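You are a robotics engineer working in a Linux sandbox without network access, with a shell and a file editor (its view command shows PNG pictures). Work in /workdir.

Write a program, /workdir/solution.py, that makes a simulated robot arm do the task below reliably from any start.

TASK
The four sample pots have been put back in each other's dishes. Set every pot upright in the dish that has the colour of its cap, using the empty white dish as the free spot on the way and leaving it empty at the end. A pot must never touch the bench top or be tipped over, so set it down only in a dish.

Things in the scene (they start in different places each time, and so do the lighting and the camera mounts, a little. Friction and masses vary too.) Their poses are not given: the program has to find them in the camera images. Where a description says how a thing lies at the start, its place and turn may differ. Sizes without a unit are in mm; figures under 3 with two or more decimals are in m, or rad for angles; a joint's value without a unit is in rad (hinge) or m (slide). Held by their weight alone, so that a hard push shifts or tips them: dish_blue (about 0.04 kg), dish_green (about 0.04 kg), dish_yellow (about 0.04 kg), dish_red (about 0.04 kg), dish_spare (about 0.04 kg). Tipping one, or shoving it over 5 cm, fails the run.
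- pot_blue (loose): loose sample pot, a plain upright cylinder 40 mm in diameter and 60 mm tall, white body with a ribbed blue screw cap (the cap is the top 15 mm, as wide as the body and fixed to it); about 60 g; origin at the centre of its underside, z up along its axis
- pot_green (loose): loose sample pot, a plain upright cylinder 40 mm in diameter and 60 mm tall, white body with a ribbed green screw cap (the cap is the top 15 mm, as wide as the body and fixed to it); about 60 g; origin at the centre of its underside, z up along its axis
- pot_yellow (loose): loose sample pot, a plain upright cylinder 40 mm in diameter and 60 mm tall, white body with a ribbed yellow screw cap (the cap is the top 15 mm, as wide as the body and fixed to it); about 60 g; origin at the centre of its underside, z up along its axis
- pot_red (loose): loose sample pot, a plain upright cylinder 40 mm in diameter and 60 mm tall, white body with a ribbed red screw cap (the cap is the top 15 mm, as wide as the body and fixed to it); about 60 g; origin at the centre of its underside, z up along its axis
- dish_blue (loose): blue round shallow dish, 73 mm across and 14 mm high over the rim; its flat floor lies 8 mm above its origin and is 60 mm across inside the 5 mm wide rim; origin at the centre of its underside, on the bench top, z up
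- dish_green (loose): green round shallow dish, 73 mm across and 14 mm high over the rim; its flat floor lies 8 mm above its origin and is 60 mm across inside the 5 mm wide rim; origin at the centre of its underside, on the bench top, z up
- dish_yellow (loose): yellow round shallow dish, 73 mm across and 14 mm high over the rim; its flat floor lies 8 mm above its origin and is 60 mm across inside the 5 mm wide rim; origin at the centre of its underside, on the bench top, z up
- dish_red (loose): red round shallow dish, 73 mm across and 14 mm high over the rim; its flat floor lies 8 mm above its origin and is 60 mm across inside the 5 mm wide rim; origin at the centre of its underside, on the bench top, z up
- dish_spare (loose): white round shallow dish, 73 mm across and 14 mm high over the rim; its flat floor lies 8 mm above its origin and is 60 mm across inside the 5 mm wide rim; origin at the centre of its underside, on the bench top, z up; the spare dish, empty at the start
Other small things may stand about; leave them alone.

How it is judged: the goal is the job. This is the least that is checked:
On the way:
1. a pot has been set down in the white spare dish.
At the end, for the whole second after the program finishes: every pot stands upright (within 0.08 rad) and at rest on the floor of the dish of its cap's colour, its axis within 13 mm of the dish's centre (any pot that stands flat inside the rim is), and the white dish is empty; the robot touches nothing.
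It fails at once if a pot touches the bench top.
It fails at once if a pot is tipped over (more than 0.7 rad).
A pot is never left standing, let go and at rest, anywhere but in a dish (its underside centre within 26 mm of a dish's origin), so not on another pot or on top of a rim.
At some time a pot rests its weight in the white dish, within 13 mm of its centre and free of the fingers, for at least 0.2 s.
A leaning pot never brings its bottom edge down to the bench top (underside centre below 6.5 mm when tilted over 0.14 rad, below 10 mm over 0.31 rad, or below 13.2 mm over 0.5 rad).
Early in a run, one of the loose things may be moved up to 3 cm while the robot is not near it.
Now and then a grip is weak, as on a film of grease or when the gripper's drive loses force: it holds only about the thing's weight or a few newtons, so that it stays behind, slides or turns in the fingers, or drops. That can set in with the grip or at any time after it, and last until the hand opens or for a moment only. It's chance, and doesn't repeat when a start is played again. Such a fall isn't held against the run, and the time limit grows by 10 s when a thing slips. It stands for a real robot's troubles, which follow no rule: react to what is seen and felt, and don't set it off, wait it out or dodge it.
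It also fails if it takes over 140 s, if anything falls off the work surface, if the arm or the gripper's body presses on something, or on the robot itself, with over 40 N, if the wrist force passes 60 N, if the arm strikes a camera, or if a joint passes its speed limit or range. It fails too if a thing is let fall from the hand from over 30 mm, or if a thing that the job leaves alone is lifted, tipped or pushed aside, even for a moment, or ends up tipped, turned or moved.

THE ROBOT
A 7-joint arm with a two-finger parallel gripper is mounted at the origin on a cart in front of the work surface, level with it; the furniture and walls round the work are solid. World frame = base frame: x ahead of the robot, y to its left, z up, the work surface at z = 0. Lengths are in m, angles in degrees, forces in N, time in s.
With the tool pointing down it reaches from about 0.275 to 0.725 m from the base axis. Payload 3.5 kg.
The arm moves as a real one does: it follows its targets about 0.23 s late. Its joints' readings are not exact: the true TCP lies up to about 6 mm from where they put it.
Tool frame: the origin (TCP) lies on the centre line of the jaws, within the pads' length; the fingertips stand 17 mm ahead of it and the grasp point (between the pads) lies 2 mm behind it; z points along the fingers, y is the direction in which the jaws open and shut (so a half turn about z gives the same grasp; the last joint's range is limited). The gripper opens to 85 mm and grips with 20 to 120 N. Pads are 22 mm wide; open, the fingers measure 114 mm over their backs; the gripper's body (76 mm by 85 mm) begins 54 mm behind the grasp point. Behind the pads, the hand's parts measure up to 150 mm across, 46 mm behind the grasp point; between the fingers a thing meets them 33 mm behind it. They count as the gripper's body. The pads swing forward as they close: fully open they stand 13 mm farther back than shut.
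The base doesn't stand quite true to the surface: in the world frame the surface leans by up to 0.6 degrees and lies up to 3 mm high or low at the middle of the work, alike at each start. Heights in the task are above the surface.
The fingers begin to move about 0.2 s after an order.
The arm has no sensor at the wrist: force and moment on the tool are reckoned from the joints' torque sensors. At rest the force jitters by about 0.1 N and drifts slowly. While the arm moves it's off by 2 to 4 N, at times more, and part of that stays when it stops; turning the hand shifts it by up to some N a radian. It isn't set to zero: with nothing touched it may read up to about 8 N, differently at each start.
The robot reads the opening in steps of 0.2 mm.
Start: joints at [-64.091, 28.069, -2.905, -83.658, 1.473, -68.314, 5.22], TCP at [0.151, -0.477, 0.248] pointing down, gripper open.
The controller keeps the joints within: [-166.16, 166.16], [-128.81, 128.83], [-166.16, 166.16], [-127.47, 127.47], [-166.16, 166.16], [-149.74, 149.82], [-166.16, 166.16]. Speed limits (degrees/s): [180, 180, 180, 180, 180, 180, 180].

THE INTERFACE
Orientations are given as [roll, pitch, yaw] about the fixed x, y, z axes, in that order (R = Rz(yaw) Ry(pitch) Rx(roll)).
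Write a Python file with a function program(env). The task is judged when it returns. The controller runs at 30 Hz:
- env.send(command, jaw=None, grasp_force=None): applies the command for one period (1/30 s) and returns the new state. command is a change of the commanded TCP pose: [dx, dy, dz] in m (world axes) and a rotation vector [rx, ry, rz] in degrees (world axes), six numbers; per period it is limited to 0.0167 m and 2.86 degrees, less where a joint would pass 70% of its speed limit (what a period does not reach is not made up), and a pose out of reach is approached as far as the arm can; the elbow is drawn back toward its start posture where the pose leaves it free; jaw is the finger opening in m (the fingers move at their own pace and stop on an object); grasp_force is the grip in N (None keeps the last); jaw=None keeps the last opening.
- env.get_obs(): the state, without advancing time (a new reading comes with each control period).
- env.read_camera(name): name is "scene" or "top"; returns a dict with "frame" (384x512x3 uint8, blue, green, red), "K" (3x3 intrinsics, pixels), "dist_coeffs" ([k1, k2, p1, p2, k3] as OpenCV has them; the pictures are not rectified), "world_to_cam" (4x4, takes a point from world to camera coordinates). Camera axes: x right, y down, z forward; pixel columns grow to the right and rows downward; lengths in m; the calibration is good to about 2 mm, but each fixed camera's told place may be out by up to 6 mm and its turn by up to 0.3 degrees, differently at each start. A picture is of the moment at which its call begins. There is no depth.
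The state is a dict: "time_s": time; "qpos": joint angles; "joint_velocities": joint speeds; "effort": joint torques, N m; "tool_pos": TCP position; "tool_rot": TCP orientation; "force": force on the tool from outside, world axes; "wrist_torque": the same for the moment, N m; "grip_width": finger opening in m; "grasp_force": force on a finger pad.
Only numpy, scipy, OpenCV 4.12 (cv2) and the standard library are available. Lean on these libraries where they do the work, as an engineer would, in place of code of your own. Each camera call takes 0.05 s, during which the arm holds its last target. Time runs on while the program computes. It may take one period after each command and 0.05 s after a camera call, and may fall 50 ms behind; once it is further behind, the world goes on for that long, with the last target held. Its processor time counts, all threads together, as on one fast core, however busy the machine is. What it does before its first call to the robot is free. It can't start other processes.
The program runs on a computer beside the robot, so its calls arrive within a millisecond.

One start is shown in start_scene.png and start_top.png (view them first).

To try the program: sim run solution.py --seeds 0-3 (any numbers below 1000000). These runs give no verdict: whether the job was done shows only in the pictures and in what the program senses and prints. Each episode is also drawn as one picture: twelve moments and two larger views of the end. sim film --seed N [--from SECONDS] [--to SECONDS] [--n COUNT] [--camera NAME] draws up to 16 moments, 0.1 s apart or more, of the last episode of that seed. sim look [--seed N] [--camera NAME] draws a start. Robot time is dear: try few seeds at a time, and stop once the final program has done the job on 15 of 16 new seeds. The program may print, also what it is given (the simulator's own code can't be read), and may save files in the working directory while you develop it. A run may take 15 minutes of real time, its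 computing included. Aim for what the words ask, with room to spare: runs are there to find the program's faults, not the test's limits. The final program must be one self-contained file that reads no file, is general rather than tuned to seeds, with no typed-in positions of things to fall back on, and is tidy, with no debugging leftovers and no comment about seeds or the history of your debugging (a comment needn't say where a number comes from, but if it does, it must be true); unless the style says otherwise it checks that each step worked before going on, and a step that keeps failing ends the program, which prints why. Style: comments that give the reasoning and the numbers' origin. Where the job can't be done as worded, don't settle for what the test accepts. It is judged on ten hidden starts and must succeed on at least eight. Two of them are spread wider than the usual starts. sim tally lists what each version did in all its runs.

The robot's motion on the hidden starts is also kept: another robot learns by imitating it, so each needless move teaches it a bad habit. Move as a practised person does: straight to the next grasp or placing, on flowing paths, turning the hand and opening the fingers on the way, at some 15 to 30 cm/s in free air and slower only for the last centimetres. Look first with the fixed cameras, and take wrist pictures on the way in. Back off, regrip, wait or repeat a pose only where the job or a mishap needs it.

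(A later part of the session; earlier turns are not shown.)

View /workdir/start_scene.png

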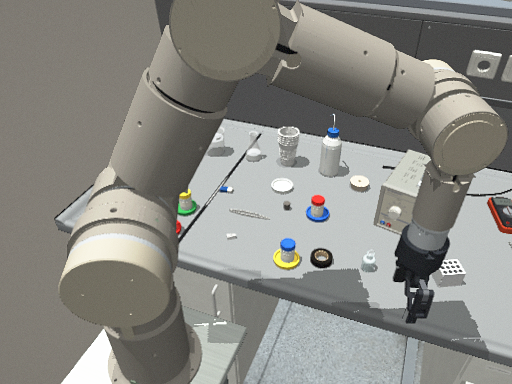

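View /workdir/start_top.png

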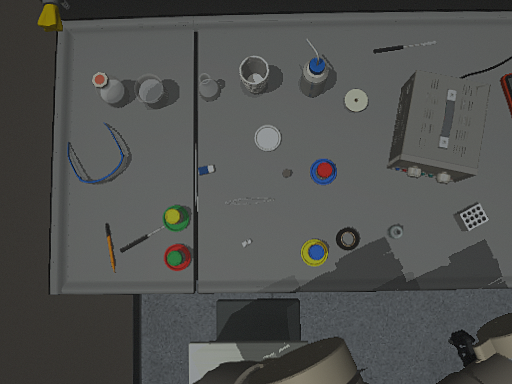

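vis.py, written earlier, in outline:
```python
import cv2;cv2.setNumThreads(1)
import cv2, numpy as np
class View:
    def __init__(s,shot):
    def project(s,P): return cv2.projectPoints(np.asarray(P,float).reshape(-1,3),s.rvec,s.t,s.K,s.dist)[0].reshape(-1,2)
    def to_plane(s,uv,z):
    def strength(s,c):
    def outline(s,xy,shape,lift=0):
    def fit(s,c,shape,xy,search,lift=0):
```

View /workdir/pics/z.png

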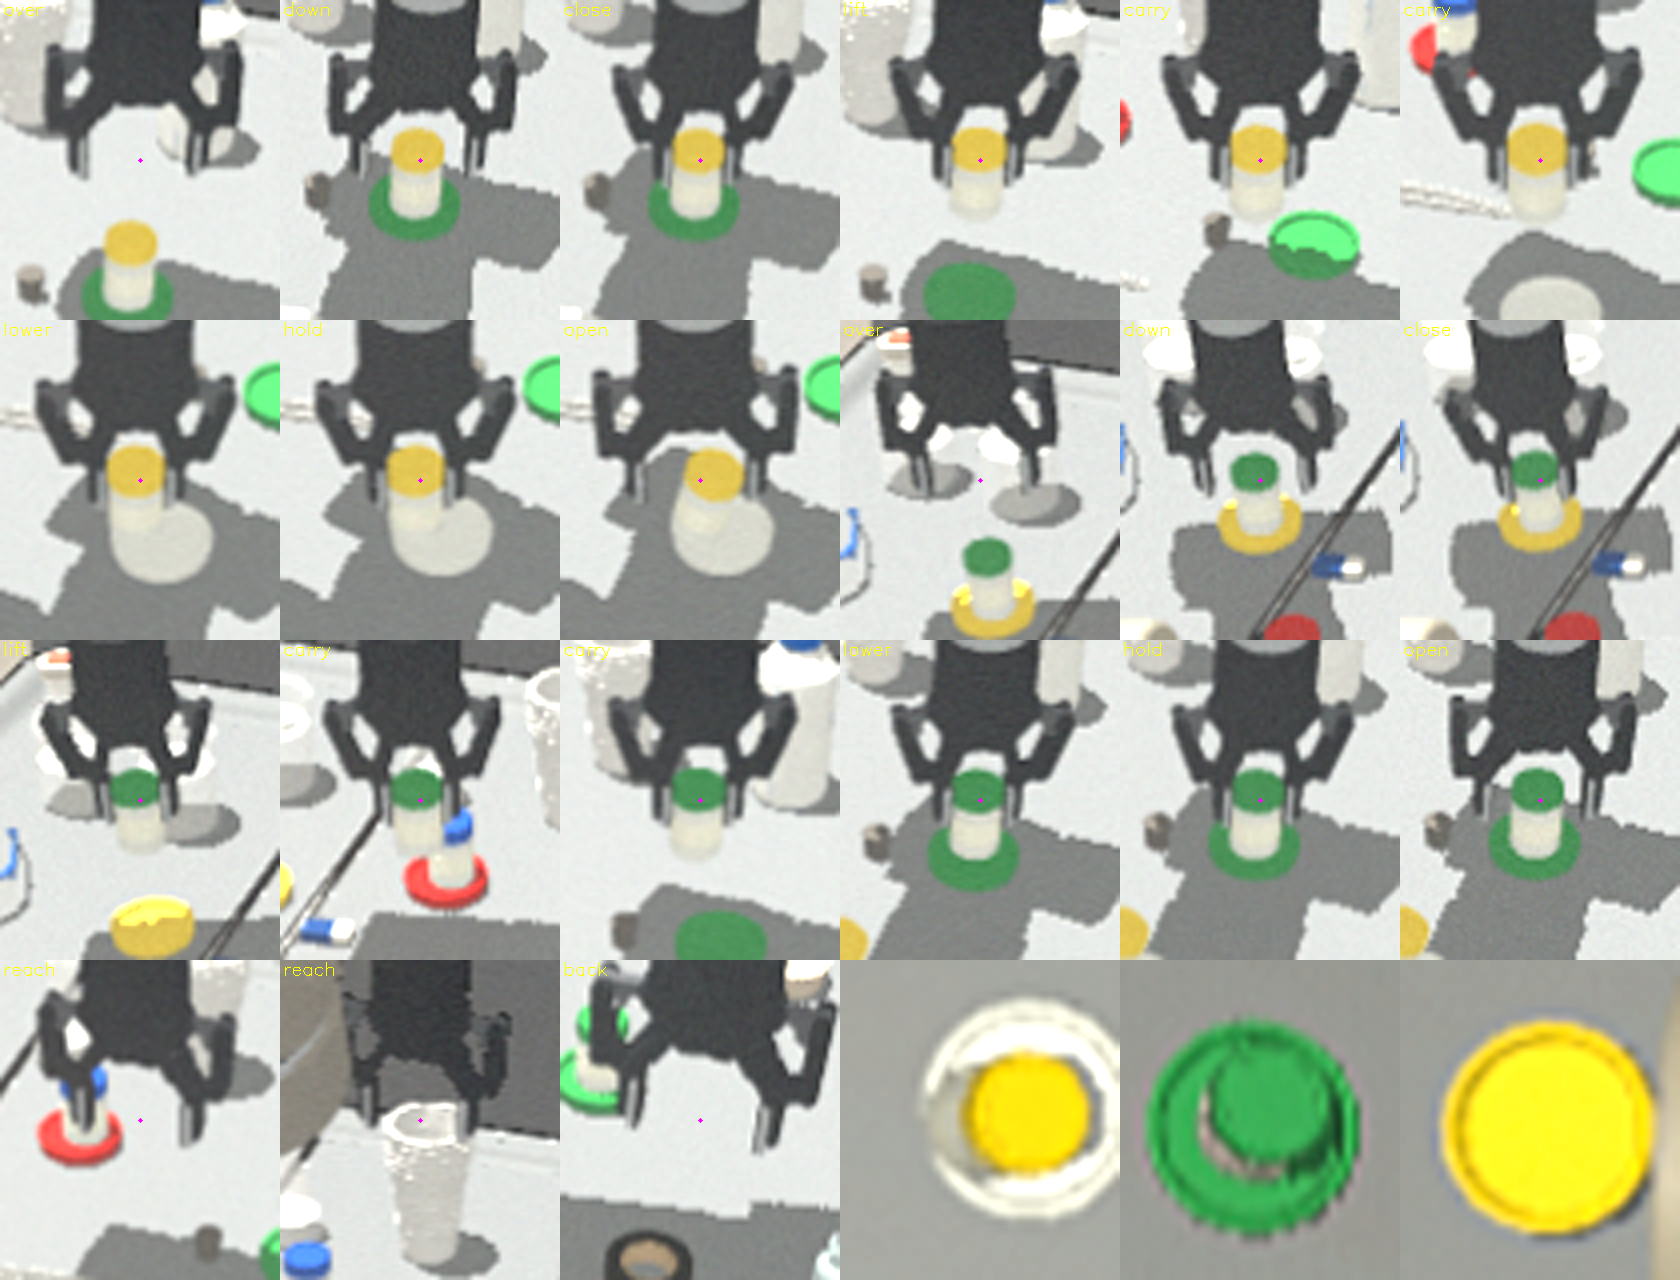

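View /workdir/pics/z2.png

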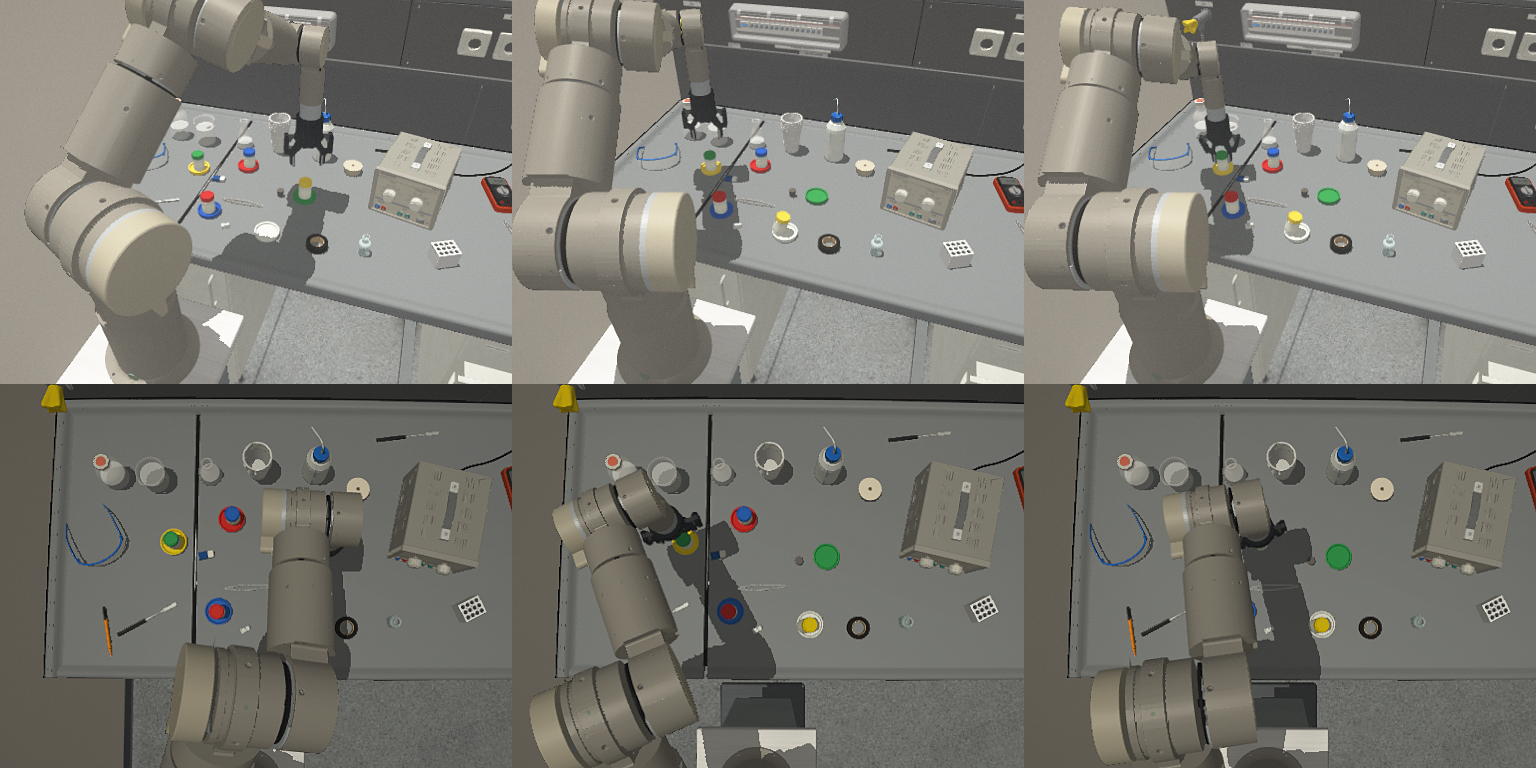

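```bash
cd /workdir; cat > t3.py <<'E'
import pickle,glob,time
from vis import *
F=sorted(glob.glob('data/*.pkl'));D=[pickle.load(open(f,'rb')) for f in F]
A=np.load('all.npy').reshape(-1,5,2)
disc=lambda d: cv2.getStructuringElement(cv2.MORPH_ELLIPSE,(d,d))
T=[]
for d,a in zip(D,A):
    v=View(d['top']);f=d['top']['frame']
    g=cv2.convertScaleAbs(np.log(v.img+10),alpha=100,beta=-300)
    e=cv2.Canny(g,25,60,L2gradient=True)
    for u in v.project(np.c_[a,np.full(5,.01)]): cv2.circle(e,tuple(np.rint(u).astype(int)),18,0,-1)
    m=cv2.morphologyEx(e,cv2.MORPH_CLOSE,disc(15))
    for u in v.project(np.c_[a,np.full(5,.01)]): cv2.circle(m,tuple(np.rint(u).astype(int)),18,0,-1)
    o=cv2.morphologyEx(m,cv2.MORPH_OPEN,disc(21))
    o=cv2.dilate(o,disc(9))&m
    im=f.copy();im[o>0,2]=200;im[e>0]=255;T.append(im[30:300,90:490])
cv2.imwrite('pics/z.png',np.vstack([np.hstack(T[i:i+4]) for i in range(0,24,4)]))
L,S=pickle.load(open('log/exp.pkl','rb'))
np.set_printoptions(precision=1,suppress=True)
for t,n,o,s in S[:16]:
    v=View(s);r=[v.fit('white',sh,[.429,-.122],.035) for sh in(DISH,(.0365,.013,.014))]
    print('%.1f'%o['time_s'],t,n,[(x*1e3,round(q,2),round(b,2)) for x,q,b in r])
E
python3 t3.py
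```

View /workdir/pics/z.png

```text
3.0 over scene [(array([ 426.2, -123.6]), np.float64(0.9), np.float64(0.08)), (array([ 427.3, -123.8]), np.float64(0.71), np.float64(-0.04))]
3.0 over top [(array([416.7, -96.1]), np.float64(0.12), np.float64(0.1)), (array([392.3, -93.2]), np.float64(0.29), np.float64(0.17))]
4.3 down scene [(array([ 428. , -141.1]), np.float64(0.88), np.float64(0.06)), (array([ 420.1, -144.1]), np.float64(0.6), np.float64(0.12))]
4.3 down top [(array([ 428.8, -141.4]), np.float64(0.17), np.float64(-0.02)), (array([ 429. , -141.1]), np.float64(0.19), np.float64(-0.02))]
5.6 close scene [(array([ 427.9, -141.2]), np.float64(0.83), np.float64(0.03)), (array([ 419.7, -144.1]), np.float64(0.62), np.float64(0.03))]
5.7 close top [(array([ 428.8, -155.8]), np.float64(0.15), np.float64(0.02)), (array([ 428.8, -155.9]), np.float64(0.15), np.float64(0.02))]
6.9 lift scene [(array([ 427.9, -140.9]), np.float64(0.9), np.float64(0.06)), (array([ 420.7, -143. ]), np.float64(0.6), np.float64(0.32))]
7.0 lift top [(array([ 433.4, -120.6]), np.float64(0.15), np.float64(0.04)), (array([ 433.5, -120.7]), np.float64(0.15), np.float64(0.04))]
8.0 carry scene [(array([ 427.7, -141. ]), np.float64(0.79), np.float64(0.07)), (array([ 422.2, -143.8]), np.float64(0.6), np.float64(0.41))]
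8.1 carry top [(array([ 457.1, -134.7]), np.float64(0.1), np.float64(0.09)), (array([ 456.7, -135.4]), np.float64(0.12), np.float64(0.09))]
9.1 carry scene [(array([ 427.7, -141.3]), np.float64(0.98), np.float64(-0.01)), (array([ 424.7, -142.7]), np.float64(0.71), np.float64(0.56))]
9.2 carry top [(array([454.9, -86.7]), np.float64(0.15), np.float64(0.01)), (array([ 406.9, -161. ]), np.float64(0.23), np.float64(-0.03))]
10.3 lower scene [(array([ 428., -141.]), np.float64(0.73), np.float64(0.08)), (array([ 420.6, -144.2]), np.float64(0.58), np.float64(0.24))]
10.3 lower top [(array([ 397.8, -157.7]), np.float64(0.33), np.float64(0.46)), (array([ 397.3, -157.5]), np.float64(0.33), np.float64(0.4))]
11.8 hold scene [(array([ 428.3, -141.4]), np.float64(0.79), np.float64(0.03)), (array([ 423.5, -143.2]), np.float64(0.65), np.float64(0.58))]
11.8 hold top [(array([ 397.5, -158.2]), np.float64(0.27), np.float64(0.32)), (array([ 397.8, -157.5]), np.float64(0.31), np.float64(0.31))]
```

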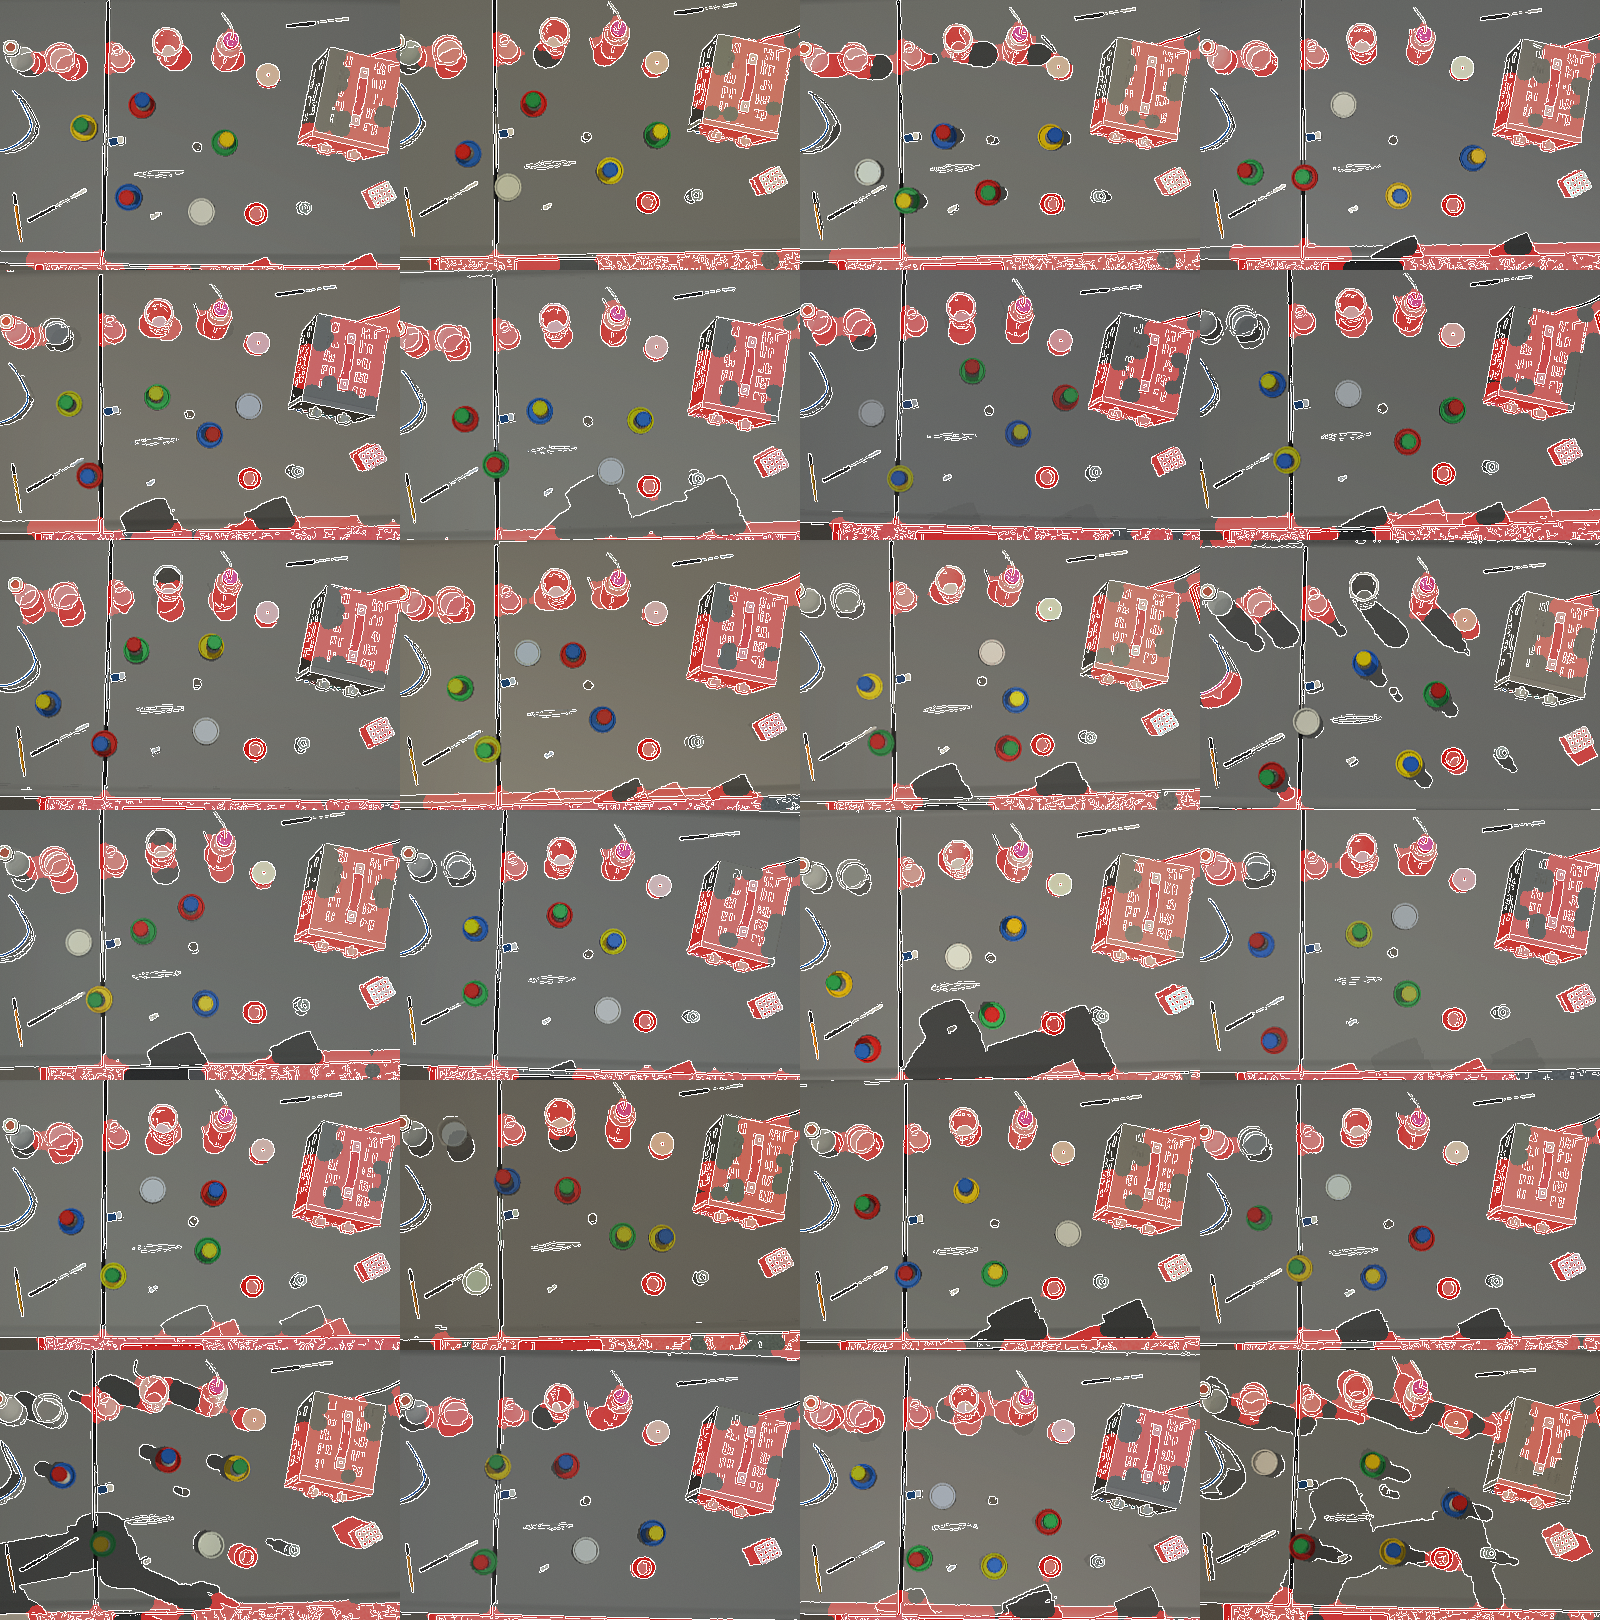

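```bash
cd /workdir; cat > solution.py <<'E'
"""Put each sample pot into the dish of its cap's colour, by way of the white dish.

Places on the bench are kept as the top camera sees them. That camera may be out
by 10 mm and the arm by 6 mm, while a pot has only 10 mm of play in a dish, so two
offsets are learnt during the job: top camera to scene camera (from things that
both see) and top camera to arm (from the cap seen between the fingers).
Units are m, s, N and degrees.
"""
from collections import deque

import cv2
import numpy as np
from scipy.spatial.transform import Rotation

cv2.setNumThreads(1)  # the processor time of all threads counts against the clock

COLOURS = ("blue", "green", "yellow", "red")
SPARE = "white"

# Sizes from the task. Coloured parts are cylinders: radius, lower and upper height.
DISH_FLOOR = 0.008
DISH = (0.0365, 0.004, 0.014)  # the wall's foot lies in shade, so it is left out
CAP = (0.020, 0.053, 0.068)    # of a pot that stands in a dish
IN_DISH = 0.026                # a pot nearer than this to a dish's centre occupies it
SEATED = 0.012                 # 10 mm of play inside the rim, 2 mm for the cameras
START_TCP = np.array([0.151, -0.477, 0.248])  # the controller's first target
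REACH = (0.25, 0.78)           # the stated reach, widened by what a leaning hand adds

GRASP_Z = 0.048   # fingertips 17 mm above the rim, cap 15 mm short of the palm
TRAVEL_Z = 0.140  # a carried pot passes 32 mm above the standing ones
OPENING = 0.078   # 19 mm on each side of a pot, more than camera and arm errors together
GRIP = 20.0       # the gentlest grip; a pot weighs 0.6 N
HELD = (0.034, 0.043)  # openings that mean a 40 mm pot is between the pads

PERIOD = 1 / 30
SHOT = 0.05       # the arm's target stands still this long for a picture
SPEED, CLIMB, ACCEL = 0.26, 0.20, 0.8
TURN, TURN_ACCEL = 47.0, 150.0  # a step that also covers half a SHOT stays under 2.86 deg
# The arm is stiff and late: touching down at 9 mm/s was measured to peak at 17 N,
# at 24 mm/s to pass 60 N.
CREEP = 0.012
TRIES = 4         # per pot and destination, before the job is given up


class Failure(Exception):
    """The job cannot go on; the message says why."""


def norm(v):
    return float(np.linalg.norm(v))


def jaw_axes(yaw):
    """Level unit vectors along which the jaws shut, and across the pads."""
    s, c = np.sin(np.radians(yaw)), np.cos(np.radians(yaw))
    return np.array([-s, c]), np.array([c, s])


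def disc(diameter):
    return cv2.getStructuringElement(cv2.MORPH_ELLIPSE, (diameter, diameter))


# ------------------------------------------------------------------------ seeing

class View:
    """One picture with its calibration; finds cylinders of known size and colour."""

    TURNS = np.arange(48) / 48
    RING = np.c_[np.cos(2 * np.pi * TURNS), np.sin(2 * np.pi * TURNS)]

    def __init__(self, shot):
        self.image = shot["frame"].astype(np.float32)
        self.K = np.asarray(shot["K"], float)
        self.lens = np.asarray(shot["dist_coeffs"], float)
        pose = np.asarray(shot["world_to_cam"], float)
        self.R, self.t = pose[:3, :3].copy(), pose[:3, 3].copy()
        self.rvec = cv2.Rodrigues(self.R)[0]
        self.eye = -self.R.T @ self.t
        self.oblique = self.R[2, 2] > -0.9  # looks over 25 deg away from straight down
        self.maps = {}

    def project(self, points):
        points = np.asarray(points, float).reshape(-1, 3)
        return cv2.projectPoints(points, self.rvec, self.t, self.K, self.lens)[0][:, 0]

    def on_plane(self, pixels, z):
        """Where the pixels' rays meet the level plane at height z."""
        flat = cv2.undistortPoints(np.asarray(pixels, float).reshape(-1, 1, 2), self.K, self.lens)
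        rays = np.c_[flat[:, 0], np.ones(len(flat))] @ self.R
        return (self.eye + rays * (z - self.eye[2]) / rays[:, 2:])[:, :2]

    def strength(self, colour):
        """How much each pixel has of a colour, scaled so that shade keeps an edge's step."""
        if colour not in self.maps:
            b, g, r = cv2.split(self.image)
            if colour == SPARE:
                self.maps[colour] = np.log(np.minimum(np.minimum(b, g), r) + 5)
            else:
                # The terms 2r - b and 2g - b keep yellow out of green and red in tinted light.
                if colour == "blue":
                    lead = b - np.maximum(g, r)
                elif colour == "green":
                    lead = g - np.maximum(b, 2 * r - b)
                elif colour == "red":
                    lead = r - np.maximum(b, 2 * g - b)
                else:
                    lead = np.minimum(r, g) - b - np.abs(r - g)
                self.maps[colour] = np.maximum(lead, 0) / (np.maximum(np.maximum(b, g), r) + 10)
        return self.maps[colour]

    def outline(self, shape, xy):
        """Evenly spaced pixels round a cylinder's silhouette, and their outward normals."""
        radius, *heights = shape
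        rims = [np.c_[xy + radius * self.RING, np.full(len(self.RING), z)] for z in heights]
        hull = cv2.convexHull(self.project(rims).astype(np.float32))[:, 0].astype(float)
        hull = np.vstack([hull, hull[:1]])
        arc = np.r_[0, np.cumsum(np.linalg.norm(np.diff(hull, axis=0), axis=1))]
        points = np.transpose([np.interp(self.TURNS * arc[-1], arc, axis) for axis in hull.T])
        along = np.roll(points, -1, 0) - np.roll(points, 1, 0)
        normals = along[:, ::-1] * [1, -1] / np.linalg.norm(along, axis=1, keepdims=True)
        return points, normals * np.sign(np.sum(normals * (points - points.mean(0))))

    def fit(self, colour, shape, xy, search):
        """The cylinder's place within `search` of xy, and the share of its outline seen."""
        z = (shape[1] + shape[2]) / 2
        strength = self.strength(colour)

        def sample(pixels):
            return cv2.remap(strength, pixels.astype(np.float32), None, cv2.INTER_LINEAR)

        def shifted(place, pixels):
            return self.on_plane(self.project([*place, z]) + pixels, z)[0]

        def edge(place):
            points, normals = self.outline(shape, place)
            # Seen from the side, the white dish's near wall is lighter or darker than the
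            # bench as the light falls; only its far rim makes a dependable edge.
            keep = normals[:, 1] < (0.4 if colour == SPARE and self.oblique else 2)
            return points[keep], normals[keep]

        # To the pixel: the shift with the most steps down across the outline. Steps are
        # clipped so that a whole faint ring beats a few hard edges.
        points, normals = (a[::2] for a in edge(xy))
        span = int(search * self.K[0, 0] / norm(self.eye - [*xy, z])) + 1
        shifts = np.mgrid[-span:span + 1, -span:span + 1].reshape(2, -1).T
        steps = (sample(shifts[:, None] + (points - 1.5 * normals))
                 - sample(shifts[:, None] + (points + 1.5 * normals)))
        xy = shifted(xy, shifts[np.argmax(np.clip(steps, -0.1, 0.25).sum(1))])

        # Finer: locate the edge along each normal, then fit shift and swelling (blur makes
        # a thing seem about 0.3 pixel smaller) with weights that discount hidden stretches.
        across = np.arange(-3, 3.01, 0.25)
        for _ in range(2):
            points, normals = edge(xy)
            profile = sample(points[:, None] + across[:, None] * normals[:, None])
            slope = profile[:, :-4] - profile[:, 4:]
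            peak = np.maximum(slope - slope.max(1, keepdims=True) / 2, 0) + 1e-9
            offset = peak @ across[2:-2] / peak.sum(1) + 0.3
            clear = profile[:, 2:7].mean(1) - profile[:, -7:-2].mean(1) > 0.12
            model, best = np.c_[normals, np.ones(len(normals))], np.zeros(3)
            for _ in range(5):
                weighted = model.T * clear / (1 + ((offset - model @ best) / 0.4) ** 2)
                best = np.linalg.solve(weighted @ model + np.diag([0.01, 0.01, 5]), weighted @ offset)
            xy = shifted(xy, best[:2])
        right_size = abs(best[2]) < 0.5
        return xy, right_size * np.mean(clear & (np.abs(offset - model @ best) < 0.7))

    def find(self, colour, shape):
        """Like fit, but over all of the bench that the arm can reach."""
        z = (shape[1] + shape[2]) / 2
        strength = self.strength(colour)
        middle = self.on_plane(self.K[:2, 2], z)[0]
        points, normals = (a[::3] for a in self.outline(shape, middle))
        points = points - self.project([*middle, z])

        def beside(pixels):
            return np.roll(strength, -np.rint(pixels[::-1]).astype(int), (0, 1))

        score = sum(np.clip(beside(p - 1.5 * n) - beside(p + 1.5 * n), -0.1, 0.25)
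                    for p, n in zip(points, normals)) / len(points)
        rows, columns = np.nonzero((score == cv2.dilate(score, np.ones((15, 15)))) & (score > 0.1))
        if not len(rows):
            return None, 0
        order = np.argsort(-score[rows, columns])
        places = [xy for xy in self.on_plane(np.c_[columns, rows][order], z)
                  if xy[0] > 0 and REACH[0] < norm(xy) < REACH[1]]
        return max((self.fit(colour, shape, xy, 0.005) for xy in places[:6]),
                   key=lambda found: found[1], default=(None, 0))

    def bulky_outlines(self, dishes):
        """Bench points on the outlines of large things, which may be tall too.

        A pixel is 2.7 mm. Closing fills in things whose edges lie within 55 mm of each
        other; opening then drops whatever is under 70 mm across: pens, seams, shadow lines.
        """
        shade_free = cv2.convertScaleAbs(np.log(self.image + 10), alpha=100, beta=-300)
        away = np.full(self.image.shape[:2], 255, np.uint8)
        for centre in self.project([[*xy, DISH[2]] for xy in dishes]):
            cv2.circle(away, np.rint(centre).astype(int).tolist(), 18, 0, -1)
        edges = cv2.Canny(shade_free, 25, 60, L2gradient=True) & away
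        filled = cv2.morphologyEx(edges, cv2.MORPH_CLOSE, disc(21)) & away
        bulk = cv2.dilate(cv2.morphologyEx(filled, cv2.MORPH_OPEN, disc(27)), disc(15))
        pixels = cv2.findNonZero(bulk & edges)
        return np.empty((0, 2)) if pixels is None else self.on_plane(pixels, 0)


class Offset:
    """A small level offset that changes linearly over the bench, fitted to readings."""

    def __init__(self, centre, size, slope):
        self.centre, self.prior = centre, np.tile([size, slope, slope], 2)
        self.readings, self.terms = {}, np.zeros((2, 3))

    def __call__(self, xy):
        return self.terms @ np.r_[1, xy - self.centre]

    def note(self, key, xy, directions, values, error):
        """Record its parts along `directions` at xy. A reading replaces one of the same key,
        because a second look at the same thing repeats the same error."""
        rows = np.kron(directions, np.r_[1, xy - self.centre])
        self.readings[key] = np.c_[rows, values] / error
        system = np.vstack([np.c_[np.diag(1 / self.prior), np.zeros(6)], *self.readings.values()])
        self.terms = np.linalg.lstsq(system[:, :6], system[:, 6], rcond=None)[0].reshape(2, 3)


class Thing:
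    """A dish, or a pot known by its cap."""

    def __init__(self, colour, shape, xy):
        self.colour, self.shape, self.xy = colour, shape, xy
        self.seen = {"top": 0.0, "scene": -np.inf}  # when each camera last made it out


class Bench:
    """Where the dishes and pots are, kept up to date from both cameras."""

    SEEN = 0.6     # share of an outline that must show; a chance match makes about 0.3
    NUDGE = 0.036  # a thing may be moved by 30 mm between two looks

    def __init__(self, env):
        self.env = env
        for _ in range(TRIES):
            top = View(env.read_camera("top"))
            missing = self.survey(top)
            if not missing:
                break
        else:
            raise Failure(f"the top camera does not show the {missing}")
        places = [dish.xy for dish in self.dishes.values()]
        self.clutter = top.bulky_outlines(places)

        # The priors are the stated errors of the cameras and the arm.
        self.to_scene = Offset(np.mean(places, axis=0), 0.008, 0.012)
        self.to_arm = Offset(np.mean(places, axis=0), 0.006, 0.008)
        for thing in self.things():
            thing.seen["top"] = env.get_obs()["time_s"]
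        self.scene_eye = self.look("scene").eye
        # The cameras err independently, so the truth most likely lies between them.
        middle = self.to_arm.centre
        self.to_arm.note("cameras", middle, np.eye(2), 0.7 * self.to_scene(middle), 0.006)

    def survey(self, top):
        """Find everything in one picture; returns the name of what is missing, if anything."""
        self.dishes, self.pots = {}, {}
        for colour in (*COLOURS, SPARE):
            xy, share = top.find(colour, DISH)
            if share < self.SEEN:
                return f"{colour} dish"
            self.dishes[colour] = Thing(colour, DISH, xy)
        for colour in COLOURS:
            xy, share = max((top.fit(colour, CAP, dish.xy, 0.015) for dish in self.dishes.values()),
                            key=lambda found: found[1])
            if share < self.SEEN:
                return f"{colour} pot"
            self.pots[colour] = Thing(colour, CAP, xy)
        return None

    def things(self):
        return [*self.dishes.values(), *self.pots.values()]

    def dish_under(self, xy):
        """The colour of the dish at xy, or None."""
        dish = min(self.dishes.values(), key=lambda d: norm(d.xy - xy))
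        return dish.colour if norm(dish.xy - xy) < IN_DISH else None

    def look(self, camera, held=None):
        """Take a picture and update every thing that shows in it, except the pot in the hand."""
        now = self.env.get_obs()["time_s"]
        view = View(self.env.read_camera(camera))
        for thing in self.things():
            if thing is held:
                continue
            offset = self.to_scene(thing.xy) if camera == "scene" else 0
            xy, share = view.fit(thing.colour, thing.shape, thing.xy + offset, self.NUDGE)
            if share < self.SEEN:
                continue
            thing.seen[camera] = now
            change = norm(xy - offset - thing.xy)
            if camera == "top":
                thing.xy = xy
            elif now - thing.seen["top"] < 0.2 and (change < 0.006 or thing.seen["top"] < 1):
                key = (thing.shape, self.dish_under(thing.xy))
                self.to_scene.note(key, thing.xy, np.eye(2), xy - thing.xy, 0.001)
            elif change > 0.004:  # more than the cameras differ by: it has moved
                thing.xy = xy - offset
        return view


# ------------------------------------------------------------------------ moving

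class Arm:
    """Steers the commanded pose with limited speed and acceleration, one period at a time.

    The hand's attitude is (yaw, lean): pointing down, turned about the vertical, and
    leant about the jaws' axis so that the fingers point outward.
    """

    def __init__(self, env):
        self.env, self.state = env, env.get_obs()
        self.pos, self.velocity = START_TCP.copy(), np.zeros(3)
        self.attitude, self.spin = np.array([self.state["tool_rot"][2], 0.0]), np.zeros(2)
        self.track = deque(maxlen=15)  # the last half second of targets
        self.loads = deque(maxlen=12)  # and of upward force
        self.owed = 0.0                # time lost to a picture, made up in the next step

    @property
    def tcp(self):
        return np.asarray(self.state["tool_pos"], float)

    @property
    def time(self):
        return self.env.get_obs()["time_s"]

    def holds_pot(self):
        return HELD[0] < self.state["grip_width"] < HELD[1]

    def push(self):
        """Sudden upward force. The reading has an offset and drifts, so only change counts."""
        return self.loads[-1] - np.median(self.loads)

    def command(self, pos, attitude, jaw=None):
        old, new = (Rotation.from_euler("xyz", [180, -lean, yaw], degrees=True)
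                    for yaw, lean in (self.attitude, attitude))
        change = np.r_[pos - self.pos, (new * old.inv()).as_rotvec(degrees=True)]
        self.state = self.env.send(change, jaw=jaw, grasp_force=GRIP)
        self.pos, self.attitude = np.array(pos), attitude
        self.loads.append(self.state["force"][2])
        self.track.append(self.pos)
        # The controller drops what it cannot do in a period. Once the target has stood
        # still on an axis for twice the arm's lag, a gap that remains is such a loss.
        if len(self.track) == self.track.maxlen:
            lost = (np.ptp(self.track, axis=0) < 0.001) & (np.abs(self.tcp - self.pos) > 0.004)
            self.pos = np.where(lost, self.tcp, self.pos)

    def hold(self, periods=1, jaw=None):
        self.velocity, self.spin, self.owed = np.zeros(3), np.zeros(2), 0.0
        for _ in range(periods):
            self.command(self.pos, self.attitude, jaw)

    @staticmethod
    def toward(error, speed, accel):
        """The velocity that closes `error` and can still brake in time."""
        size = norm(error)
        return error / max(size, 1e-9) * min(speed, np.sqrt(1.5 * accel * size), size / 0.075)

    def steer(self, level, rise, attitude, before_picture=False):
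        """One period toward the wanted velocity. Half of a picture's pause is made up
        before it and half after, so that the lagging arm flows through it."""
        share = SHOT / 2 if before_picture else 0.0
        dt, self.owed = PERIOD + self.owed + share, share

        def ease(now, wanted, accel):
            return now + (wanted - now) * min(1, accel * dt / max(norm(wanted - now), 1e-9))

        self.velocity = np.r_[ease(self.velocity[:2], level, ACCEL), ease(self.velocity[2], rise, ACCEL)]
        self.spin = ease(self.spin, self.toward(attitude - self.attitude, TURN, TURN_ACCEL), TURN_ACCEL)
        step = self.velocity * dt
        step *= min(1, 0.0166 / max(norm(step), 1e-9))  # the controller's limit per period
        self.command(self.pos + step, self.attitude + self.spin * dt)

    def arch(self, start, goal, attitude, ceiling):
        """Level and upward velocity for an arch from start to goal: up, across and down,
        with rounded corners. The goal may change on the way."""
        gap = goal[:2] - self.pos[:2]
        to_turn = norm(attitude - self.attitude)
        # Come down a funnel, 45 mm wide at the top: the fingertips pass the cap's height
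        # only within 10 mm of the goal, and with the turn finished.
        off = max(norm(gap) + 0.002 * to_turn - 0.003, 0)
        height = goal[2] + max(ceiling - goal[2], 0) * min(np.sqrt(off / 0.045), 1)
        # From a higher start, sink along the way.
        height = max(height, min(start[2], height + 0.25 * (off - 0.045)))
        speed = min(SPEED, max(norm(gap) * TURN / max(to_turn, 1e-9), 0.02))
        # Leave straight up, until the fingertips have passed the top of a pot left behind.
        if norm(gap) > 0.04:
            speed *= np.clip((self.pos[2] - GRASP_Z - 0.040) / 0.025, 0, 1)
        return self.toward(gap, speed, ACCEL), float(self.toward(height - self.pos[2], CLIMB, ACCEL))

    def brake(self):
        while norm(self.velocity) > 1e-6:
            self.steer(np.zeros(2), 0.0, self.attitude)
        self.hold()


class Glances:
    """When to take pictures on a leg: a few, by the distance still to go, the last ones
    so near that nothing will be moved after them."""

    def __init__(self):
        self.due = deque([(0.30, "top"), (0.16, "scene"), (0.10, "top"), (0.05, "scene"),
                          (0.012, "top"), (0.004, "scene")])
        self.rest = 6  # periods without a picture, for the step to make up the pause

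    def next(self, distance):
        self.rest -= 1
        while len(self.due) > 2 and distance < self.due[2][0]:
            self.due.popleft()
        if self.rest > 0 or not self.due or distance > self.due[0][0]:
            return None
        self.rest = 4
        return self.due.popleft()[1]


# ----------------------------------------------------------------------- the job

class Grip:
    """A pot in the hand. The jaws centre it along their axis; across the pads it stays
    where it stood, and so keeps its offset as long as the hand is not turned."""

    def __init__(self, bench, pot, tcp, yaw):
        self.bench, self.pot, self.tcp = bench, pot, tcp
        self.jaws, self.pads = jaw_axes(yaw)
        self.stood = pot.xy
        self.base = DISH_FLOOR if bench.dish_under(pot.xy) else 0.0
        self.sag = 0.0  # how far it has slid down in the fingers
        self.seen = -np.inf

    def aside(self):
        return self.pads * (self.pads @ (self.stood - self.tcp[:2] + self.bench.to_arm(self.stood)))

    def place_of(self, tcp):
        return tcp[:2] - self.bench.to_arm(tcp[:2]) + self.aside()

    def tcp_for(self, xy):
        """The TCP that stands the pot on a dish's floor at xy."""
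        return np.r_[xy + self.bench.to_arm(xy) - self.aside(),
                     self.tcp[2] + DISH_FLOOR - self.base + self.sag]

    def inspect(self, view, state):
        """Compare the cap in the scene picture with where the arm should be holding it.
        A miss across the line of sight is the arm's offset; along it, the pot has slid."""
        bench, tcp = self.bench, np.asarray(state["tool_pos"], float)
        lift = tcp[2] - self.tcp[2] + self.base - DISH_FLOOR - self.sag
        expected = self.place_of(tcp)
        xy, share = view.fit(self.pot.colour, (CAP[0], CAP[1] + lift, CAP[2] + lift),
                             expected + bench.to_scene(expected), 0.04)
        if share < bench.SEEN:
            return
        xy = xy - bench.to_scene(expected)
        per_sag = (view.eye[:2] - xy) / (view.eye[2] - CAP[2] - lift)
        standing = tcp[2] - self.tcp[2] < 0.002 and self.seen < 0
        across = self.jaws if standing else per_sag[::-1] * [1, -1] / norm(per_sag)
        gain = across @ self.jaws
        if abs(gain) > 0.5:
            offset = self.jaws @ bench.to_arm(tcp[:2]) - across @ (xy - expected) / gain
            key = (*np.rint(tcp[:2] / 0.1), *np.rint(self.jaws * 2))
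            bench.to_arm.note(key, tcp[:2], [self.jaws], [offset], 0.0015 / abs(gain))
        if not standing:
            self.sag += per_sag @ (xy - self.place_of(tcp)) / (per_sag @ per_sag)
        self.seen = state["time_s"]


class Job:
    def __init__(self, env):
        self.env = env
        self.bench = Bench(env)
        self.arm = Arm(env)
        self.grip = None

    def look(self, camera):
        state = self.env.get_obs()
        view = self.bench.look(camera, self.grip and self.grip.pot)
        if self.grip and camera == "scene":
            self.grip.inspect(view, state)
        return view

    # -- planning

    def attitude_for(self, places):
        """One attitude for a pick and its placing, and what it costs (0 is ideal)."""
        yaws = np.arange(-80.0, 101.0, 5.0)
        jaws, pads = jaw_axes(yaws)
        cost = 0.002 * np.abs(yaws - self.arm.attitude[0])
        for xy in places:
            # The scene camera should see the cap between the fingers.
            sight = xy - self.bench.scene_eye[:2]
            cost += np.maximum(np.abs(sight @ jaws) / norm(sight) - 0.3, 0)
            # The knuckles, 150 by 40 mm, should stay 25 mm from anything bulky.
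            near = self.bench.clutter - xy
            near = near[np.linalg.norm(near, axis=1) < 0.12]
            if len(near):
                room = np.maximum(np.abs(near @ jaws) - 0.075, np.abs(near @ pads) - 0.020).min(0)
                cost += np.maximum(0.025 - room, 0) / 0.008
        best = np.argmin(cost)
        # Leaning 8 deg draws the wrist in by some 45 mm, so the elbow stays bent at full reach.
        far = max(places, key=norm)
        lean = 8.0 if norm(far) > 0.69 and pads[:, best] @ far > 0.3 * norm(far) else 0.0
        return np.array([yaws[best], lean]), cost[best]

    def next_move(self):
        """(pot, dish) that begins the shortest way to the goal, or None when it is reached."""
        bench = self.bench
        homes = {c: bench.dish_under(pot.xy) for c, pot in bench.pots.items()}
        for colour, home in homes.items():
            pot = bench.pots[colour]
            if home is None:  # fallen: into its own dish if that is free, else the nearest
                free = [dish for c, dish in bench.dishes.items() if c not in homes.values()]
                return pot, min(free, key=lambda d: (d.colour != colour, norm(d.xy - pot.xy)))
            if home == colour and norm(pot.xy - bench.dishes[home].xy) > SEATED:
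                return pot, bench.dishes[home]

        def shortest(homes, hand, first):
            wrong = [c for c in COLOURS if homes[c] != c]
            moves = [(c, c) for c in wrong if c not in homes.values()] or [(c, SPARE) for c in wrong]
            options = []
            for colour, target in moves:
                source, goal = bench.dishes[homes[colour]].xy, bench.dishes[target].xy
                length = norm(source - hand) + norm(goal - source)
                if first:  # the arm's offset is learnt best from an unhindered grasp
                    length += 0.5 * self.attitude_for([source, goal])[1]
                length += shortest({**homes, colour: target}, goal, False)[0]
                options.append((length, (bench.pots[colour], bench.dishes[target])))
            return min(options, key=lambda option: option[0], default=(0, None))

        return shortest(homes, self.arm.pos[:2], True)[1]

    # -- steps

    def pick(self, pot, attitude):
        """Go to the pot and shut the jaws on it; True if it is held."""
        arm, bench = self.arm, self.bench
        start, glances, deadline = arm.pos, Glances(), arm.time + 10
        while True:
            goal = np.r_[pot.xy + bench.to_arm(pot.xy), GRASP_Z]
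            if not bench.dish_under(pot.xy):
                goal[2] -= DISH_FLOOR
            if norm(goal - arm.pos) < 0.002:
                break
            if arm.time > deadline:
                raise Failure(f"the arm does not get to the {pot.colour} pot")
            camera = glances.next(norm(goal[:2] - arm.pos[:2]))
            arm.steer(*arm.arch(start, goal, attitude, TRAVEL_Z), attitude, camera is not None)
            if camera:
                self.look(camera)
            if arm.velocity[2] < 0 and arm.push() > 10:
                print(f"the hand met something above the {pot.colour} pot")
                self.rise()
                return False

        # The fingers start as late as the arm arrives, so they can be ordered at once.
        arm.command(goal, attitude, jaw=0.0)
        arm.hold()
        self.look("top")
        self.look("scene")
        deadline = arm.time + 1.2
        while arm.time < deadline and not (arm.holds_pot() and arm.state["grasp_force"] > GRIP / 2):
            arm.hold()
        if arm.time >= deadline:
            print(f"no firm grip on the {pot.colour} pot")
            empty = not arm.holds_pot()
            self.open_jaws()
            if empty:
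                self.rise()
                self.find_again(pot)
            return False
        arm.hold()
        self.grip = Grip(bench, pot, arm.tcp, attitude[0])
        self.look("scene")
        return True

    def place(self, dish, attitude):
        """Carry the pot to the dish and lower it until it stands; False if it is lost."""
        arm, grip = self.arm, self.grip
        start, glances, deadline = arm.pos, Glances(), arm.time + 15
        while True:
            if not arm.holds_pot():
                return False
            if arm.time > deadline:
                raise Failure(f"the arm does not get to the {dish.colour} dish")
            goal = grip.tcp_for(dish.xy)
            gap = norm(goal[:2] - arm.pos[:2])
            # The floors differ in height by a few mm, so the last stretch is felt for. It
            # is longer when the camera cannot tell whether the pot has slid down.
            goal[2] += 0.008 if arm.time - grip.seen < 1.0 or arm.pos[2] < goal[2] + 0.022 else 0.020
            level, rise = arm.arch(start, goal, attitude, TRAVEL_Z + max(grip.sag, 0))
            creeping = gap < 0.004 and arm.pos[2] < goal[2] + 0.001
            if gap < 0.004:
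                rise = min(rise, -CREEP)
            camera = None if creeping else glances.next(gap)
            arm.steer(level, rise, attitude, camera is not None)
            if camera:
                self.look(camera)
            # In free air the force wavers by 3 N or so at speed, by under 1 N at a creep.
            slow = np.ptp(arm.track, axis=0)[2] < 0.02
            if gap < 0.004 and arm.push() > (3 if slow else 7):
                break
            # In a weak grip the pot slides up instead of pushing back.
            if creeping and arm.tcp[2] < grip.tcp[2] + DISH_FLOOR - grip.base - 0.010:
                break
        # The target has run on below the contact: take it back at once, and a little
        # more for a moment, which stops the lagging arm sooner.
        touched = arm.tcp
        arm.command(np.r_[arm.pos[:2], touched[2] + 0.002], attitude, jaw=OPENING)
        arm.hold()
        arm.command(np.r_[arm.pos[:2], touched[2] + 0.0005], attitude)
        grip.pot.xy, self.grip = grip.place_of(touched), None
        self.look("top")
        self.look("scene")
        self.open_jaws()
        return True

    def open_jaws(self):
        """Open, and return when the pads have left the pot."""
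        deadline = self.arm.time + 1.5
        self.arm.hold(jaw=OPENING)
        while self.arm.state["grip_width"] < HELD[1]:
            if self.arm.time > deadline:
                raise Failure("the gripper does not open")
            self.arm.hold()

    def rise(self):
        """Straight up, clear of the pots."""
        arm = self.arm
        arm.hold()
        while arm.pos[2] < TRAVEL_Z - 0.002:
            arm.steer(np.zeros(2), float(arm.toward(TRAVEL_Z - arm.pos[2], CLIMB, ACCEL)), arm.attitude)

    def find_again(self, pot):
        """Look for a lost pot, drawing the arm back toward its start while it is hidden."""
        arm, bench = self.arm, self.bench
        start, since = arm.pos, arm.time
        while True:
            self.look("scene")
            top = self.look("top")
            if max(pot.seen.values()) >= since:
                return
            xy, share = top.find(pot.colour, CAP)
            if share > 0.8:
                pot.xy = xy
                return
            if norm(arm.pos - START_TCP) < 0.01:
                raise Failure(f"the {pot.colour} pot is not to be seen standing within reach")
            for _ in range(10):
                arm.steer(*arm.arch(start, START_TCP, arm.attitude, START_TCP[2]), arm.attitude)

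    def move(self, pot, dish):
        attitude, _ = self.attitude_for([pot.xy, dish.xy])
        if self.pick(pot, attitude) and not self.place(dish, attitude):
            print(f"the {pot.colour} pot slipped out of the fingers")
            pot.xy, self.grip = self.grip.place_of(self.arm.tcp), None
            self.arm.brake()
            self.rise()
            self.open_jaws()
            self.find_again(pot)

    def run(self):
        tried = []
        while True:
            move = self.next_move()
            if move is None:
                # Check the result with the hand out of the way.
                self.rise()
                self.arm.hold(6)
                self.look("top")
                self.look("scene")
                move = self.next_move()
                if move is None:
                    return
            if tried.count(move) == TRIES:
                raise Failure(f"{TRIES} tries did not get the {move[0].colour} pot "
                              f"into the {move[1].colour} dish")
            tried.append(move)
            self.move(*move)


def program(env):
    try:
        Job(env).run()
        print("done: every pot is in the dish of its colour")
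    except Failure as failure:
        print(f"stopped: {failure}")
E
cat > mk.sh <<'E'
#!/bin/bash
# dev build: solution + logging
cat solution.py devtail.py > dev.py
E
cat > devtail.py <<'E'

import pickle,time as _t,os
np.set_printoptions(precision=1,suppress=True,linewidth=200)
_prog=program
class Spy:
    def __init__(s,env): s.e=env;s.L=[];s.S=[]
    def get_obs(s): return s.e.get_obs()
    def send(s,c,**k):
        o=s.e.send(c,**k); s.L.append((np.array(c),k,o)); return o
    def read_camera(s,n):
        o=s.e.get_obs(); r=s.e.read_camera(n); s.S.append((n,o,r)); return r
_pick,_place,_insp,_look=Job.pick,Job.place,Grip.inspect,Bench.look
INS=[]
def pick(s,pot,att):
    r=_pick(s,pot,att)
    print('%.1f pick'%s.arm.time,pot.colour,pot.xy*1e3,att,r,'w %.1f f %.0f'%(s.arm.state['grip_width']*1e3,s.arm.state['grasp_force']),'b',s.bench.to_arm(pot.xy)*1e3,'aside',s.grip and s.grip.aside()*1e3);return r
def place(s,dish,att):
    g=s.grip; t0=s.arm.time; r=_place(s,dish,att)
    print('%.1f   place'%s.arm.time,dish.colour,dish.xy*1e3,r,'dz %.1f'%((s.arm.tcp[2]-g.tcp[2])*1e3),'sags',' '.join(INS),'off',(g.pot.xy-dish.xy)*1e3,'dish age %.1f %.1f'%(s.arm.time-dish.seen['top'],s.arm.time-dish.seen['scene']));INS.clear();return r
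def insp(s,v,st):
    _insp(s,v,st); INS.append('%.1f'%(s.sag*1e3) if s.seen==st['time_s'] else '-')
def look(s,cam,held=None):
    old=[t.xy for t in s.things()]; v=_look(s,cam,held)
    for t,o in zip(s.things(),old):
        if norm(t.xy-o)>.0035: print('      %.1f'%s.env.get_obs()['time_s'],cam,'moved',t.colour,'dish' if t.shape==DISH else 'pot',(t.xy-o)*1e3)
    global B;B=s
    return v
Job.pick,Job.place,Grip.inspect,Bench.look=pick,place,insp,look
def program(env):
    s=Spy(env)
    try: _prog(s)
    finally:
        n='log/%d_%d.pkl'%(_t.time(),os.getpid());print(n);pickle.dump((s.L,s.S),open(n,'wb'))
E
chmod +x mk.sh; ./mk.sh
cat > t4.py <<'E'
import pickle,glob,time
from solution import *
np.set_printoptions(precision=1,suppress=True,linewidth=200)
class Env:
    def __init__(s,d): s.d=d
    def get_obs(s): return s.d['obs']
    def read_camera(s,n): return s.d[n]
for i,f in enumerate(sorted(glob.glob('data/*.pkl'))):
    d=pickle.load(open(f,'rb'));t=time.process_time();j=Job(Env(d));m=j.next_move();t1=time.process_time();j.look('scene');t2=time.process_time()
    b=j.bench;v=View(d['scene']);w=b.dishes['white'];x,q=v.fit('white',DISH,w.xy,.03)
    print(i,'%.2f %.3f'%(t1-t,t2-t1),m[0].colour,len(b.to_scene.readings),'white',(x-w.xy-b.to_scene(w.xy))*1e3,'%.2f'%q,[ '%d/%.1f'%(a[0],c) for a,c in (j.attitude_for([k.xy,w.xy]) for k in b.pots.values())], 'resid %.1f'%max(abs(r[:,:6]@b.to_scene.terms.ravel()-r[:,6]).max() for r in b.to_scene.readings.values()))
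E
python3 t4.py
```

```text
0 0.39 0.063 yellow 9 white [1.6 0.1] 1.00 ['5/0.2', '15/0.2', '5/0.2', '15/0.2'] resid 1.7
1 0.37 0.064 blue 8 white [1.  0.5] 0.86 ['15/0.2', '15/0.2', '50/0.8', '20/0.2'] resid 1.8
2 0.35 0.065 blue 8 white [  4.4 -25.3] 0.39 ['20/0.2', '20/0.2', '20/0.2', '20/0.2'] resid 1.3
3 0.35 0.068 yellow 7 white [0.7 0.3] 0.97 ['5/0.2', '15/0.2', '0/0.2', '20/0.2'] resid 1.1
4 0.38 0.063 red 6 white [1.9 0.5] 0.97 ['20/0.2', '15/0.2', '5/0.2', '-5/0.1'] resid 2.0
5 0.36 0.067 blue 7 white [-0.2  0.2] 1.00 ['25/0.2', '25/0.2', '25/0.2', '25/0.2'] resid 2.0
6 0.35 0.062 blue 8 white [ -2.1 -36.9] 0.28 ['15/0.2', '65/1.1', '15/0.2', '15/0.2'] resid 1.7
7 0.36 0.064 green 9 white [2.3 1. ] 1.00 ['15/0.2', '5/0.2', '15/0.2', '-20/0.6'] resid 2.3
8 0.34 0.064 yellow 7 white [0.8 0.1] 0.72 ['15/0.2', '0/0.1', '20/0.2', '5/0.2'] resid 2.2
9 0.33 0.065 red 5 white [ 1.9 -0.2] 0.97 ['5/0.2', '20/0.2', '15/0.2', '5/0.2'] resid 1.1
10 0.34 0.065 green 7 white [2.  0.5] 1.00 ['15/0.2', '0/0.1', '-5/0.1', '20/0.2'] resid 2.0
11 0.31 0.064 blue 7 white [1.4 0.5] 0.90 ['15/0.2', '30/0.6', '15/0.2', '15/0.2'] resid 2.0
12 0.36 0.068 yellow 9 white [1.6 0.5] 0.79 ['15/0.2', '15/0.2', '15/0.2', '15/0.2'] resid 1.7
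13 0.31 0.065 blue 7 white [0.3 0.2] 0.93 ['0/0.1', '5/0.2', '15/0.2', '20/0.2'] resid 2.3
14 0.34 0.065 yellow 5 white [1.  0.5] 1.00 ['20/0.2', '20/0.2', '5/0.2', '5/0.2'] resid 1.0
15 0.36 0.068 yellow 5 white [0.7 0.3] 0.93 ['20/0.2', '5/0.2', '0/0.1', '15/0.2'] resid 0.9
16 0.36 0.071 yellow 7 white [1.5 0.2] 0.97 ['5/0.2', '15/0.2', '5/0.2', '15/0.2'] resid 1.6
17 0.36 0.066 blue 8 white [  9.9 -31. ] 0.32 ['20/0.2', '20/0.2', '20/0.2', '20/0.2'] resid 1.5
18 0.35 0.070 yellow 7 white [0.9 0.4] 0.93 ['-10/0.3', '-10/0.5', '-10/0.3', '-10/0.5'] resid 1.5
19 0.33 0.061 yellow 7 white [0.3 0.1] 1.00 ['5/0.2', '15/0.2', '5/0.2', '20/0.2'] resid 0.6
20 0.33 0.072 green 8 white [0.7 0.3] 1.00 ['0/0.1', '0/0.1', '15/0.2', '15/0.2'] resid 2.2
21 0.34 0.068 yellow 8 white [1.7 0.6] 0.69 ['5/0.2', '10/0.2', '5/0.2', '20/0.2'] resid 1.7
22 0.35 0.068 green 7 white [0.8 0. ] 0.97 ['5/0.2', '5/0.2', '15/0.2', '15/0.2'] resid 3.0
23 0.34 0.067 red 9 white [1.3 1.6] 0.75 ['-45/1.9', '-80/1.8', '-45/1.9', '-45/1.7'] resid 1.8
```

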